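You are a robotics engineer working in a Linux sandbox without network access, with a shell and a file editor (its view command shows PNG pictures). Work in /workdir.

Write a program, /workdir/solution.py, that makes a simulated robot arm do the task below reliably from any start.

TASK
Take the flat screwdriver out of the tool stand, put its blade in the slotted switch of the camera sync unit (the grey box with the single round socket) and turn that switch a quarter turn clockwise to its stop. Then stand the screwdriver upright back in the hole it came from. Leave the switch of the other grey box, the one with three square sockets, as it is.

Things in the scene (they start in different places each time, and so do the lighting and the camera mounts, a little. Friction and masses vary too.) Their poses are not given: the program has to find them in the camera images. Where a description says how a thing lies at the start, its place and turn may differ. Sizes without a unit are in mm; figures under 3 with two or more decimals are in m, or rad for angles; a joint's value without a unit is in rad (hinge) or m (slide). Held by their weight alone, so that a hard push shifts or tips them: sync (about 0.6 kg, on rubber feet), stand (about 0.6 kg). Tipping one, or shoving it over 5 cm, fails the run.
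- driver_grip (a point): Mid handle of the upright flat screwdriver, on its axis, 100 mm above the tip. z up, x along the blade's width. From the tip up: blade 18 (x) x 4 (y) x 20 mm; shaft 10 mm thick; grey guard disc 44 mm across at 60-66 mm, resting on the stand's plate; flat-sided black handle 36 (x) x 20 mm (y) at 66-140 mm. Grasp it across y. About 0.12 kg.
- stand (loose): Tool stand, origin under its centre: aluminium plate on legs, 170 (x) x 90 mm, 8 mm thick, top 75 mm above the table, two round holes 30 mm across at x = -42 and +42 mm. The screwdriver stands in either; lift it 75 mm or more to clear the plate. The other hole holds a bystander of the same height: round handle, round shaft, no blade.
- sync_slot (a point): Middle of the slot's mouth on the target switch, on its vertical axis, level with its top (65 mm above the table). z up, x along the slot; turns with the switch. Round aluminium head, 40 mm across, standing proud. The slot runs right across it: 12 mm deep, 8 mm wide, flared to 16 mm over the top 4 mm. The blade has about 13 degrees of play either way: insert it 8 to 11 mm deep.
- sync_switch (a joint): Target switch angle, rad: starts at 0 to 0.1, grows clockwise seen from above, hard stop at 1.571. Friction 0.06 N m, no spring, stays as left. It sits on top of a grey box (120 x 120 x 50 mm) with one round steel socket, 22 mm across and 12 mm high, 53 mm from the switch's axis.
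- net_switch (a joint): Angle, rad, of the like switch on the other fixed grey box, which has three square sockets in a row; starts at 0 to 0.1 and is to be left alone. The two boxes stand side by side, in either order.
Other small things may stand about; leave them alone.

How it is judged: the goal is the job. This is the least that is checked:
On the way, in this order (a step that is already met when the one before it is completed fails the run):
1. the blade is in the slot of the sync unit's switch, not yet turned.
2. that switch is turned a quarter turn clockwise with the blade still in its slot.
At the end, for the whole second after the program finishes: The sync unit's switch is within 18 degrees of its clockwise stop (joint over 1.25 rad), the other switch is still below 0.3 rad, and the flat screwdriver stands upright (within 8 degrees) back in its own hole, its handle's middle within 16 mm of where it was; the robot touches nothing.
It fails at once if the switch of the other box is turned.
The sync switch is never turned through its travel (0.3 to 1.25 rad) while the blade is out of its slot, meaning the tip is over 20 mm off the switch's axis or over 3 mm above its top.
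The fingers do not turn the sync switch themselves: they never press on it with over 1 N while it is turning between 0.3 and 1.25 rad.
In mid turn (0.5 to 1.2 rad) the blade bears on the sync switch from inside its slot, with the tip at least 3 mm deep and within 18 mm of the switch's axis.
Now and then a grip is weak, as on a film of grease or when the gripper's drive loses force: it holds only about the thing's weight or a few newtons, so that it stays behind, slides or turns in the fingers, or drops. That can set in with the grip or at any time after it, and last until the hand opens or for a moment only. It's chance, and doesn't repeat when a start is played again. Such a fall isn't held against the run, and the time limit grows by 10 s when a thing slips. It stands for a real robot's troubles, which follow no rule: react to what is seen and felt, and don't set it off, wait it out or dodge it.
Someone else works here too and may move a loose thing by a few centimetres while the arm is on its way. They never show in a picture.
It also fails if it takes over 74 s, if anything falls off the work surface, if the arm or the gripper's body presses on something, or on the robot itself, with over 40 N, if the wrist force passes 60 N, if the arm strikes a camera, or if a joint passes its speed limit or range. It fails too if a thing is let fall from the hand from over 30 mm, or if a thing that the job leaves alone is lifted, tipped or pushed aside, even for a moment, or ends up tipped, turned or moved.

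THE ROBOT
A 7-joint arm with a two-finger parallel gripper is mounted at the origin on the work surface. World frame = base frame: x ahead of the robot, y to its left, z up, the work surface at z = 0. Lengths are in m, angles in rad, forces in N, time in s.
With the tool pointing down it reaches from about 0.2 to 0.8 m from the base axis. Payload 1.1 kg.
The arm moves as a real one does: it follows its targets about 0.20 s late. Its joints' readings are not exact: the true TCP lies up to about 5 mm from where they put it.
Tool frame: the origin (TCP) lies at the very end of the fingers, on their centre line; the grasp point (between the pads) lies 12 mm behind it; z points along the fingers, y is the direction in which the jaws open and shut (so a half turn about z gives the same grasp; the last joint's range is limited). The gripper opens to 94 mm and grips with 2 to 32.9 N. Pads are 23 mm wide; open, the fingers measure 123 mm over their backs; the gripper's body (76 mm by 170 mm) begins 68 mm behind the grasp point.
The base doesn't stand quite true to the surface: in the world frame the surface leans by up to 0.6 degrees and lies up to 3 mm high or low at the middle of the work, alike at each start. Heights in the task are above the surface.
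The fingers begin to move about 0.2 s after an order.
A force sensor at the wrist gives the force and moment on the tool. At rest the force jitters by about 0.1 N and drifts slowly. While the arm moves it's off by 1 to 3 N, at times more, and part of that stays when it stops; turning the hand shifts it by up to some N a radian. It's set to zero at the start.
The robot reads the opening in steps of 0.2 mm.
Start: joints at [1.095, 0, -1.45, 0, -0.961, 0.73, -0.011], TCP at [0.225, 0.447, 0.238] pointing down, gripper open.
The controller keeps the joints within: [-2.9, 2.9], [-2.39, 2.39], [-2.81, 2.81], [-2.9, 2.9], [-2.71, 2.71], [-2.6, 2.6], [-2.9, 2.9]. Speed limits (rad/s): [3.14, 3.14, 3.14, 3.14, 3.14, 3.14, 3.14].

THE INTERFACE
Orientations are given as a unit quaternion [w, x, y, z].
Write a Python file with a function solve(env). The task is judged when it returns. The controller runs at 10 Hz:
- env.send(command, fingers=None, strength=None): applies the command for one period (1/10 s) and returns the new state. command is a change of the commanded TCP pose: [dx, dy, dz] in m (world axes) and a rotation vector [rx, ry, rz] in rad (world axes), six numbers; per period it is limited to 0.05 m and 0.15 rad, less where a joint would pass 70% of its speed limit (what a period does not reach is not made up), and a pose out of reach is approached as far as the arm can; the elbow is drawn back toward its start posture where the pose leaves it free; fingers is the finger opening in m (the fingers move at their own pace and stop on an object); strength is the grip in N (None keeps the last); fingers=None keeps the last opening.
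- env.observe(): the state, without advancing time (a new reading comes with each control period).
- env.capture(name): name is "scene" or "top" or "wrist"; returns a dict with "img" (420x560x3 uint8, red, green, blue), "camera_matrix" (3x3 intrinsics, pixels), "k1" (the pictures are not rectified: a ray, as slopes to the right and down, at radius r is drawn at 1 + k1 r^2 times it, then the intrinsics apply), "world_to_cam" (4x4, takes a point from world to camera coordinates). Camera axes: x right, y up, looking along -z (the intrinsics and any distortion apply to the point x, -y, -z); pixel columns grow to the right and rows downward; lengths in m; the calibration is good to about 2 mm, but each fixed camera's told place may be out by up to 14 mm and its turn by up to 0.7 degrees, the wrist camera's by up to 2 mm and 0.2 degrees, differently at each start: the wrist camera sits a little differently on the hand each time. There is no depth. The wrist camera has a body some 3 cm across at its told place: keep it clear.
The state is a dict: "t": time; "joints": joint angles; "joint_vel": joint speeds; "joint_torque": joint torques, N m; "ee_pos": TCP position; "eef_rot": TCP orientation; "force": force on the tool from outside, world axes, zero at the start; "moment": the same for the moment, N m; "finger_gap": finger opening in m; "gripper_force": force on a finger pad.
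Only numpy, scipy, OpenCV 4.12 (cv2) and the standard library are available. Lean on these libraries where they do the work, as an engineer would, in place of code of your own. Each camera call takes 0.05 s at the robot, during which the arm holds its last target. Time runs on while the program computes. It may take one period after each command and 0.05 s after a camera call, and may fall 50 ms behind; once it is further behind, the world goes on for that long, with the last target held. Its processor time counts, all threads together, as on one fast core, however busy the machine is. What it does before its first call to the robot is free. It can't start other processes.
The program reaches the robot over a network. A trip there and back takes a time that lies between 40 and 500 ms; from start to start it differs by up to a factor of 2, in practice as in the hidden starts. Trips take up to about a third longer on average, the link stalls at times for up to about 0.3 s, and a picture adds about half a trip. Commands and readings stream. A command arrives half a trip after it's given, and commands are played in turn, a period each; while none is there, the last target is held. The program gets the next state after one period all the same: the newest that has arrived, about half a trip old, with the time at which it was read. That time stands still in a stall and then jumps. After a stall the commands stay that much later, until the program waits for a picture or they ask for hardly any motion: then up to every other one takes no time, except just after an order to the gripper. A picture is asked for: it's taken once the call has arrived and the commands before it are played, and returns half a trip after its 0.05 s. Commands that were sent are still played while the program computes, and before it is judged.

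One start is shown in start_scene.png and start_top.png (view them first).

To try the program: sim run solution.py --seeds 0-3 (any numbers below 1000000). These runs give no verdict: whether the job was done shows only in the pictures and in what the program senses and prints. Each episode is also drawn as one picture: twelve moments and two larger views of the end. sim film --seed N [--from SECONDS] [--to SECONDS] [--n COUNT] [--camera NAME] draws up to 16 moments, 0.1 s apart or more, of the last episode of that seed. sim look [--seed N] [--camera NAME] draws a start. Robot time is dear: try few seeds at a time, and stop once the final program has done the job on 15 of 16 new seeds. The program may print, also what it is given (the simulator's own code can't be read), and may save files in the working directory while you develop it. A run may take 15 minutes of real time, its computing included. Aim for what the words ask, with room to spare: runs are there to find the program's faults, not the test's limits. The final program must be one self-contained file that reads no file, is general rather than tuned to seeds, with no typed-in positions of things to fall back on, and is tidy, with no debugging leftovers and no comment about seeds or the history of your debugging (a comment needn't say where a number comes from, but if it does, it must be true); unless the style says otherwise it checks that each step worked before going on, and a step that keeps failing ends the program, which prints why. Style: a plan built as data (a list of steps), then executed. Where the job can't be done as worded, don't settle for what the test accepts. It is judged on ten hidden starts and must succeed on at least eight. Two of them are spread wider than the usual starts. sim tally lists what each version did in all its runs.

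View /workdir/start_scene.png

View /workdir/start_top.png

```bash
cd /workdir; ls -la; sim --help; sim tally; nproc; python3 -c "import cv2, scipy, numpy; print(cv2.__version__, scipy.__version__, numpy.__version__)"; python3 -c "import matplotlib"
```

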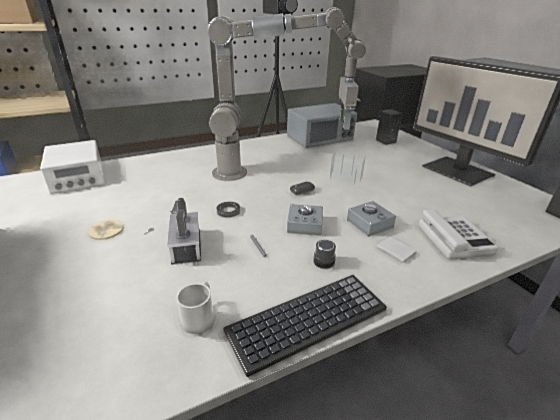

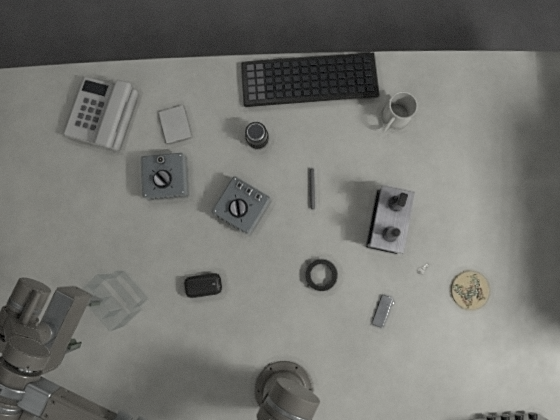

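```text
total 624
drwxr-xr-x  3 agent agent   4096 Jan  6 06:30 .
drwxr-xr-x 23 root  root    4096 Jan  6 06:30 ..
drwxr-xr-x  2 agent agent   4096 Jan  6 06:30 pics
-rw-r--r--  1 agent agent 335855 Jan  1  1970 start_scene.png
-rw-r--r--  1 agent agent 289334 Jan  1  1970 start_top.png
usage: sim [-h] {run,look,film,tally} ...

positional arguments:
  {run,look,film,tally}

options:
  -h, --help            show this help message and exit
no runs yet
4
4.12.0 1.16.1 2.3.5
Traceback (most recent call last):
  File "<string>", line 1, in <module>
    import matplotlib
ModuleNotFoundError: No module named 'matplotlib'
```

```bash
cd /workdir; sim run --help; sim look --help; sim film --help; for s in 0 1 2 3; do sim look --seed $s; done; ls pics
```

```text
usage: sim run [-h] [--seeds SEEDS] [--film] program

positional arguments:
  program

options:
  -h, --help     show this help message and exit
  --seeds SEEDS
  --film
usage: sim look [-h] [--seed SEED] [--camera CAMERA]

options:
  -h, --help       show this help message and exit
  --seed SEED
  --camera CAMERA
usage: sim film [-h] [--seed SEED] [--from START] [--to STOP] [--n N]
                [--camera CAMERA]

options:
  -h, --help       show this help message and exit
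  --seed SEED
  --from START
  --to STOP
  --n N
  --camera CAMERA
picture: /workdir/pics/look_1.png
picture: /workdir/pics/look_2.png
picture: /workdir/pics/look_3.png
picture: /workdir/pics/look_4.png
look_1.png
look_2.png
look_3.png
look_4.png
```

View /workdir/pics/look_1.png

View /workdir/pics/look_2.png

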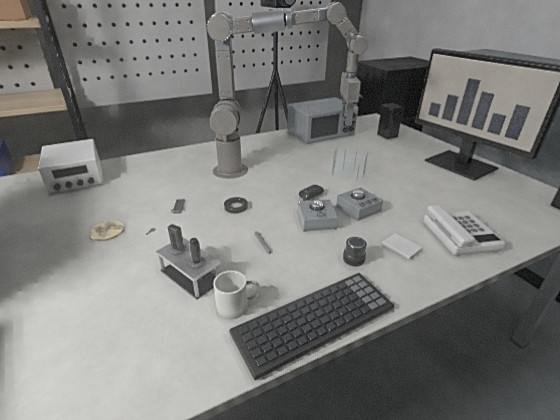

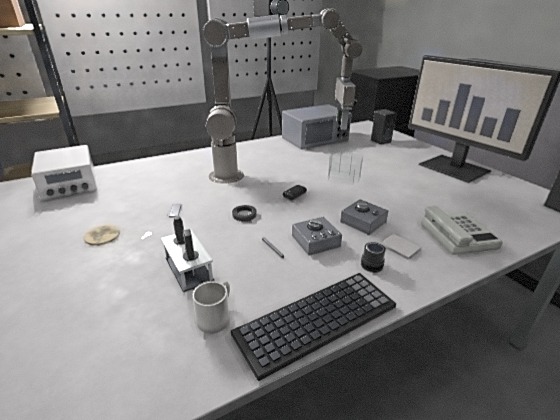

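```bash
cd /workdir; mkdir -p dev/top; for s in $(seq 0 23); do f=$(sim look --seed $s --camera top | awk '{print $2}'); mv $f dev/top/$s.png; done; sim look --seed 0 --camera wrist
python3 -c "
import cv2,numpy as np
ims=[cv2.imread(f'dev/top/{s}.png') for s in range(12)]
print(ims[0].shape)
cv2.imwrite('dev/m.png',np.vstack([np.hstack(ims[i*3:i*3+3]) for i in range(4)]))
"; ls pics
```

View /workdir/dev/m.png

```text
picture: /workdir/pics/look_29.png
(420, 560, 3)
look_1.png
look_2.png
look_29.png
look_3.png
look_4.png
```

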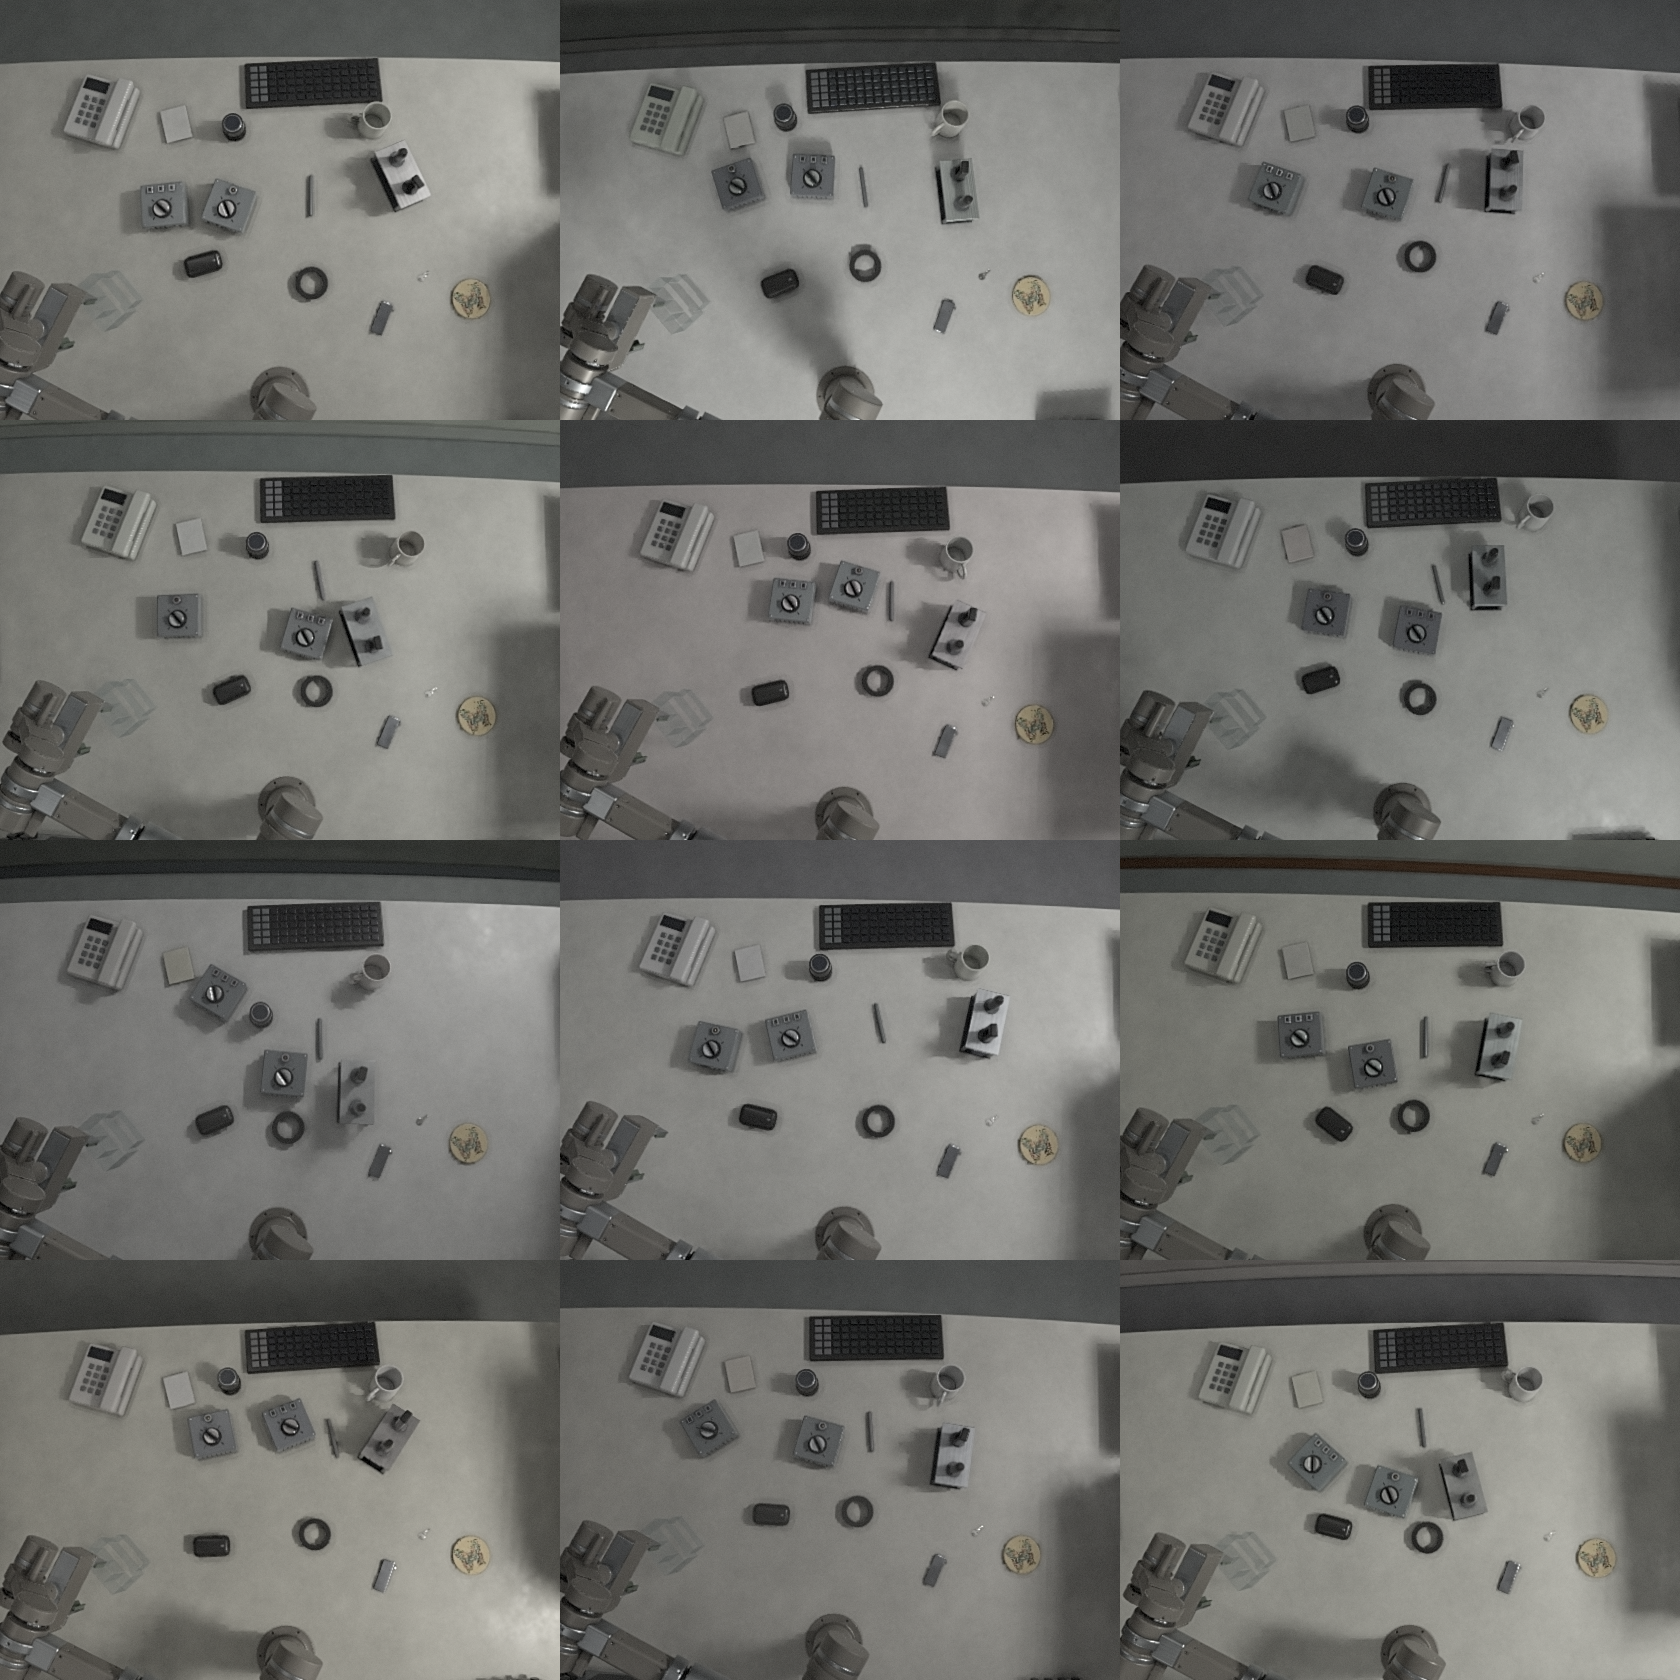

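View /workdir/pics/look_29.png

```bash
cd /workdir; python3 -c "
import cv2,numpy as np
ims=[cv2.resize(cv2.imread(f'dev/top/{s}.png')[110:290,110:450],None,fx=3,fy=3,interpolation=cv2.INTER_CUBIC) for s in [0,3,6,11,13,17]]
cv2.imwrite('dev/m.png',np.vstack([np.hstack(ims[i*2:i*2+2]) for i in range(3)]))
"
```

View /workdir/dev/m.png

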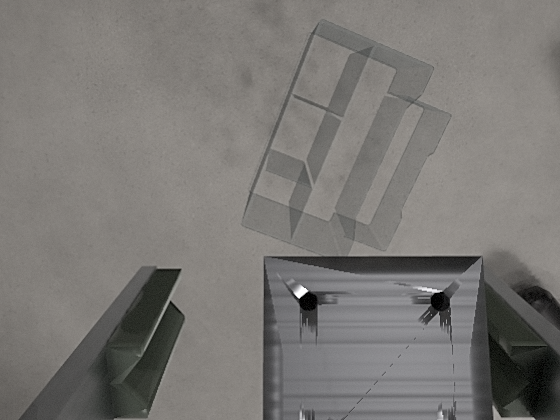

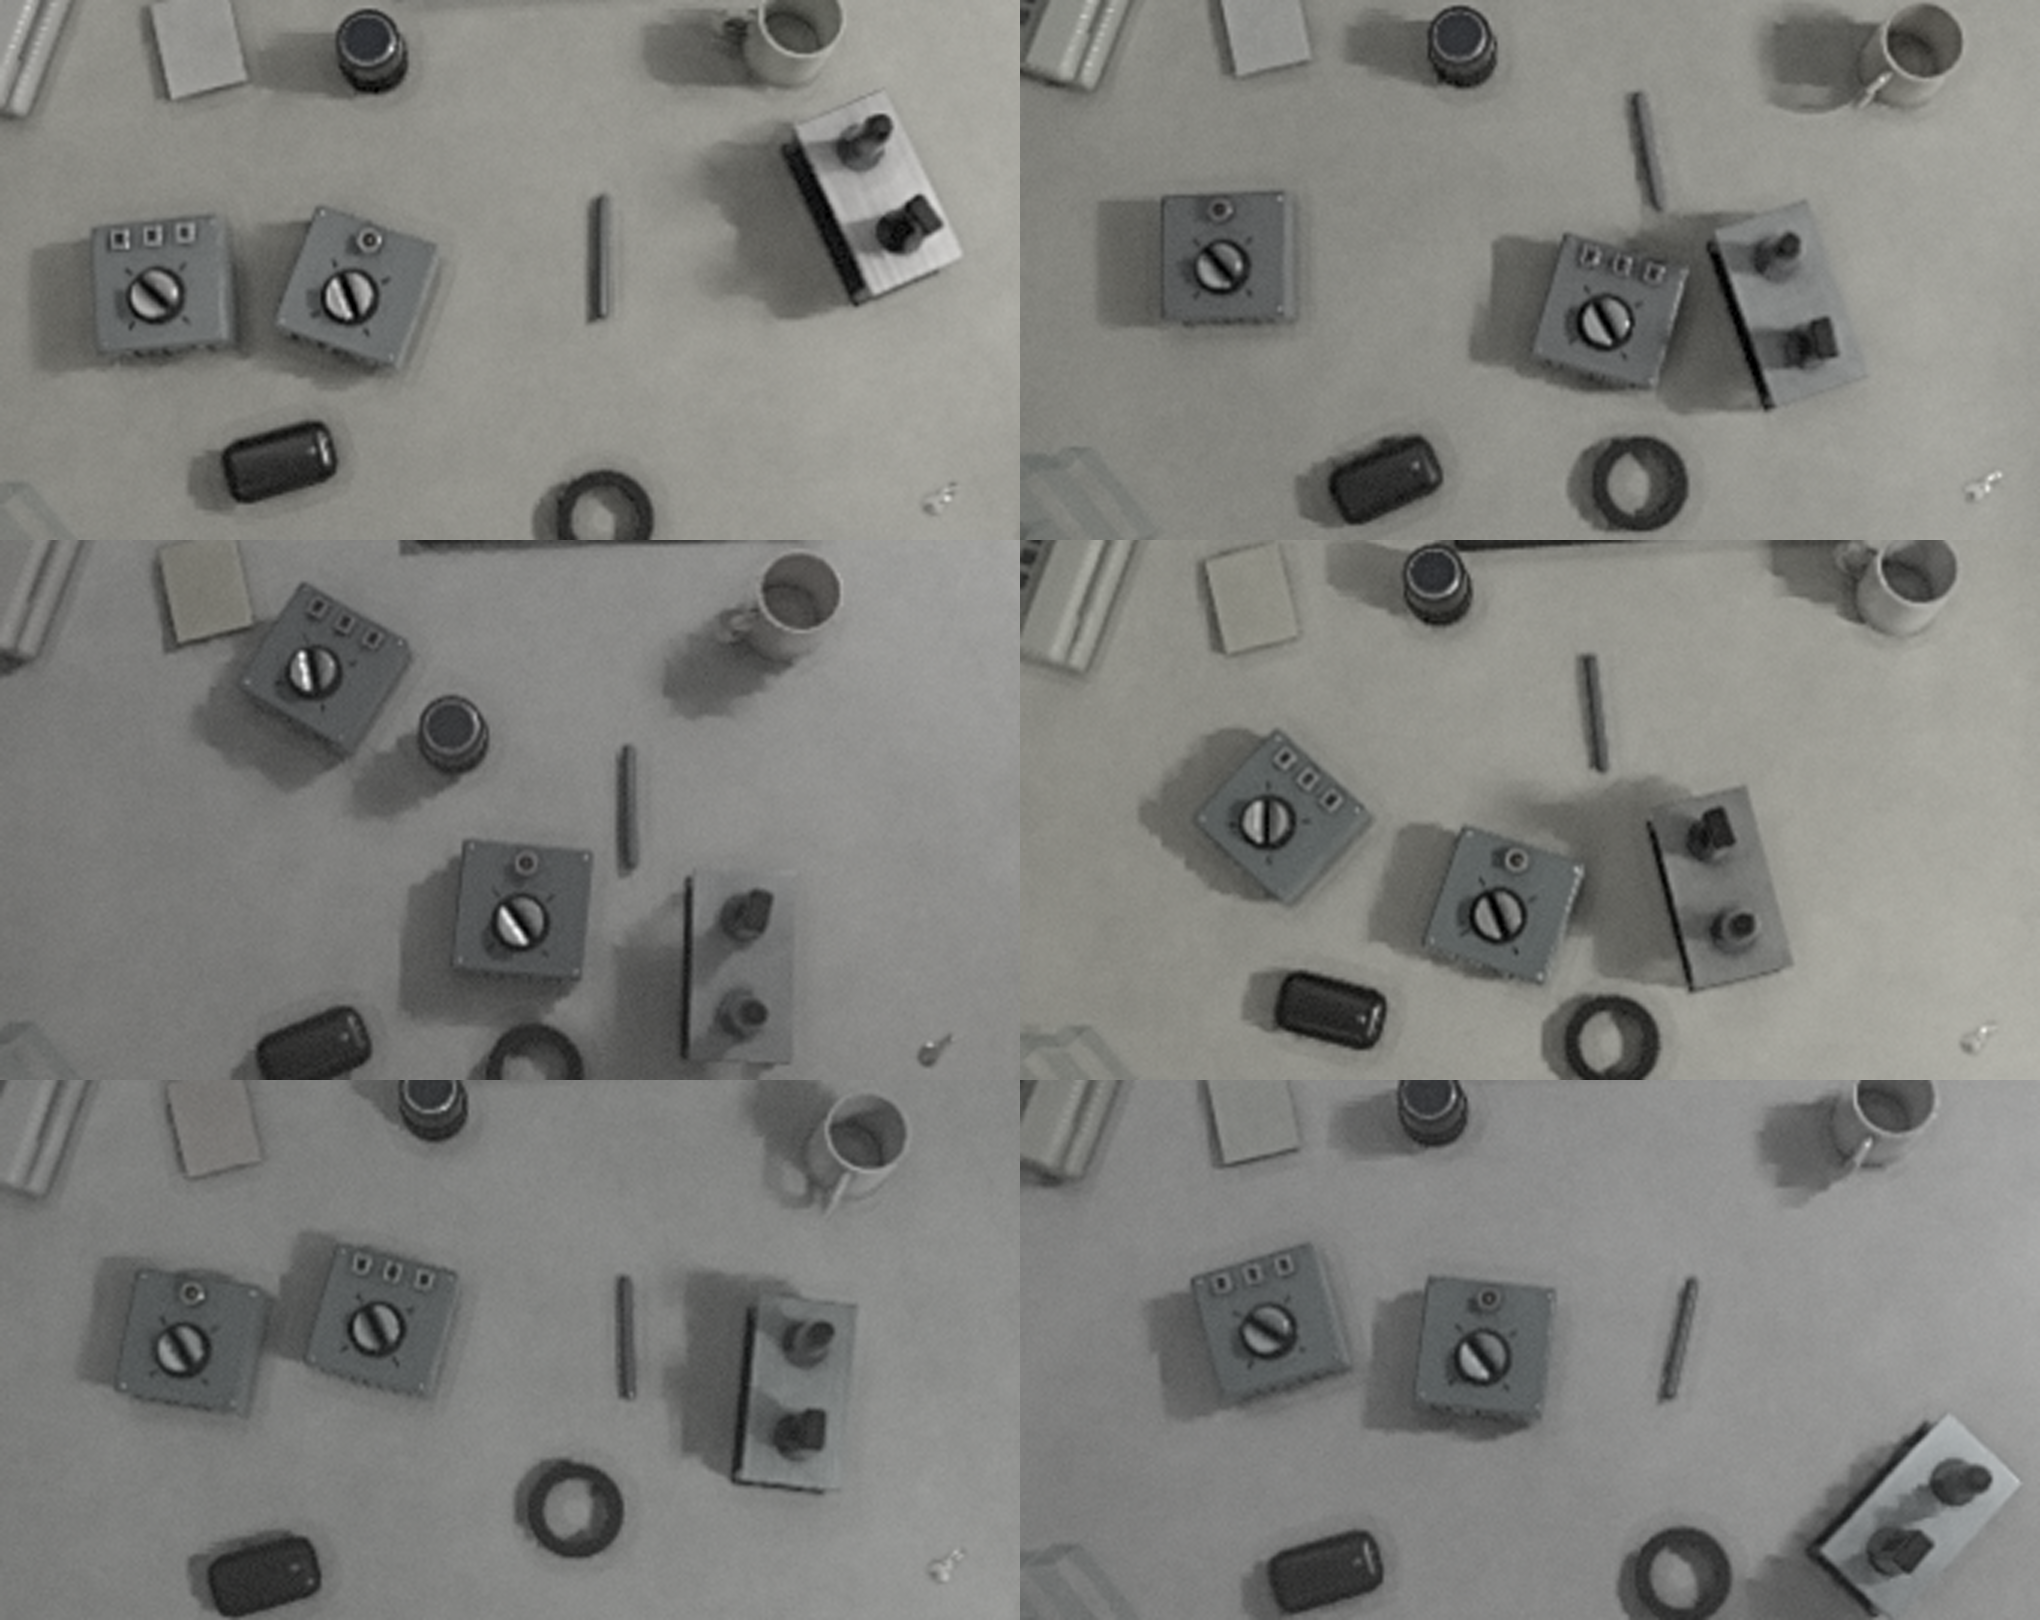

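```bash
cd /workdir; cat > dev/p0.py <<'E'
import numpy as np, pickle, time
np.set_printoptions(precision=4,suppress=True,linewidth=160)
def solve(env):
    s=env.observe(); print(s)
    d={}
    for n in ['top','scene','wrist']:
        c=env.capture(n); d[n]=c
        print(n,c.keys(),c['camera_matrix'],c['k1'],np.linalg.inv(c['world_to_cam']),env.observe()['t'])
    d['s']=s
    pickle.dump(d,open(f'/workdir/dev/start_{int(time.time()*1000)}.pkl','wb'))
E
sim run dev/p0.py --seeds 0-1; ls dev pics
```

```text
seed 0: ran (2.2 s)
  peaks (forces smoothed over 0.04 s; joint_speed as a share of its limit): {'wrist_N': 0.02, 'joint_speed': 0.0}
  printed:
    {'t': 0.0, 'joints': array([ 1.0945,  0.001 , -1.4515,  0.0001, -0.9613,  0.7296, -0.0105]), 'joint_vel': array([-0.004 , -0.0018, -0.0028, -0.0002,  0.0004,  0.0055,  0.0004]), 'joint_torque': array([ -0.1223, -20.2824,  15.8007,  -0.4483,   1.3539,  -0.004 ,   0.0079]), 'ee_pos': array([0.2243, 0.4464, 0.2377]), 'eef_rot': array([-0.0008, -0.5248,  0.8512, -0.0004]), 'force': array([0., 0., 0.]), 'moment': array([-0.0021, -0.0013, -0.0031]), 'gripper_force': 0.0, 'finger_gap': 0.09392}
    top dict_keys(['img', 'camera_matrix', 'k1', 'world_to_cam']) [[438.8754   0.     286.4048]
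     [  0.     438.8754 211.9439]
     [  0.       0.       1.    ]] -0.08769937349360299 [[-0.013   0.9906 -0.1365  0.3405]
     [-0.9999 -0.0124  0.0049 -0.014 ]
     [ 0.0031  0.1365  0.9906  1.2287]
     [ 0.      0.      0.      1.    ]] 0.2167
    scene dict_keys(['img', 'camera_matrix', 'k1', 'world_to_cam']) [[347.5554   0.     276.5036]
     [  0.     347.5554 206.1519]
     [  0.       0.       1.    ]] 0.009020414398529544 [[ 0.4497 -0.4641  0.7631  1.3656]
     [ 0.8932  0.2319 -0.3854 -0.451 ]
     [ 0.0019  0.8549  0.5188  0.7035]
     [ 0.      0.      0.      1.    ]] 0.5167
    wrist dict_keys(['img', 'camera_matrix', 'k1', 'world_to_cam']) [[457.9215   0.     282.1325]
     [  0.     457.9215 208.842 ]
     [  0.       0.       1.    ]] 0.01123353233698453 [[ 0.8938  0.4311  0.1236  0.2492]
     [-0.4485  0.8594  0.2456  0.5188]
     [-0.0003 -0.275   0.9615  0.39  ]
     [ 0.      0.      0.      1.    ]] 0.8167
seed 1: ran (2.08 s)
  peaks (forces smoothed over 0.04 s; joint_speed as a share of its limit): {'wrist_N': 0.02, 'joint_speed': 0.0}
  printed:
    {'t': 0.0, 'joints': array([ 1.0945,  0.001 , -1.4515,  0.0001, -0.9613,  0.7296, -0.0105]), 'joint_vel': array([-0.0035, -0.0004,  0.0045,  0.0031,  0.0008,  0.0026,  0.0015]), 'joint_torque': array([ -0.1211, -20.2739,  15.8048,  -0.4381,   1.3615,  -0.0007,   0.0077]), 'ee_pos': array([0.2243, 0.4463, 0.2377]), 'eef_rot': array([-0.0008, -0.5248,  0.8512, -0.0004]), 'force': array([0., 0., 0.]), 'moment': array([ 0.0031, -0.007 ,  0.0021]), 'gripper_force': 0.0, 'finger_gap': 0.09392}
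    top dict_keys(['img', 'camera_matrix', 'k1', 'world_to_cam']) [[438.8754   0.     286.4048]
     [  0.     438.8754 211.9439]
     [  0.       0.       1.    ]] -0.08769937349360299 [[-0.0197  0.9891 -0.146   0.3132]
     [-0.9998 -0.0206 -0.0042 -0.0004]
     [-0.0072  0.1458  0.9893  1.2437]
     [ 0.      0.      0.      1.    ]] 0.2
    scene dict_keys(['img', 'camera_matrix', 'k1', 'world_to_cam']) [[347.5554   0.     276.5036]
     [  0.     347.5554 206.1519]
     [  0.       0.       1.    ]] 0.009020414398529544 [[ 0.4662 -0.4427  0.7659  1.3715]
     [ 0.8846  0.2266 -0.4075 -0.4701]
     [ 0.0068  0.8676  0.4973  0.6575]
     [ 0.      0.      0.      1.    ]] 0.4583
    wrist dict_keys(['img', 'camera_matrix', 'k1', 'world_to_cam']) [[457.9215   0.     282.1325]
     [  0.     457.9215 208.842 ]
     [  0.       0.       1.    ]] 0.01123353233698453 [[ 0.8938  0.4311  0.1236  0.2492]
     [-0.4485  0.8594  0.2456  0.5188]
     [-0.0003 -0.275   0.9615  0.39  ]
     [ 0.      0.      0.      1.    ]] 0.7083
2 run
dev:
m.png
p0.py
start_1799217252081.pkl
start_1799217252220.pkl
top

pics:
look_1.png
look_2.png
look_29.png
look_3.png
look_4.png
```

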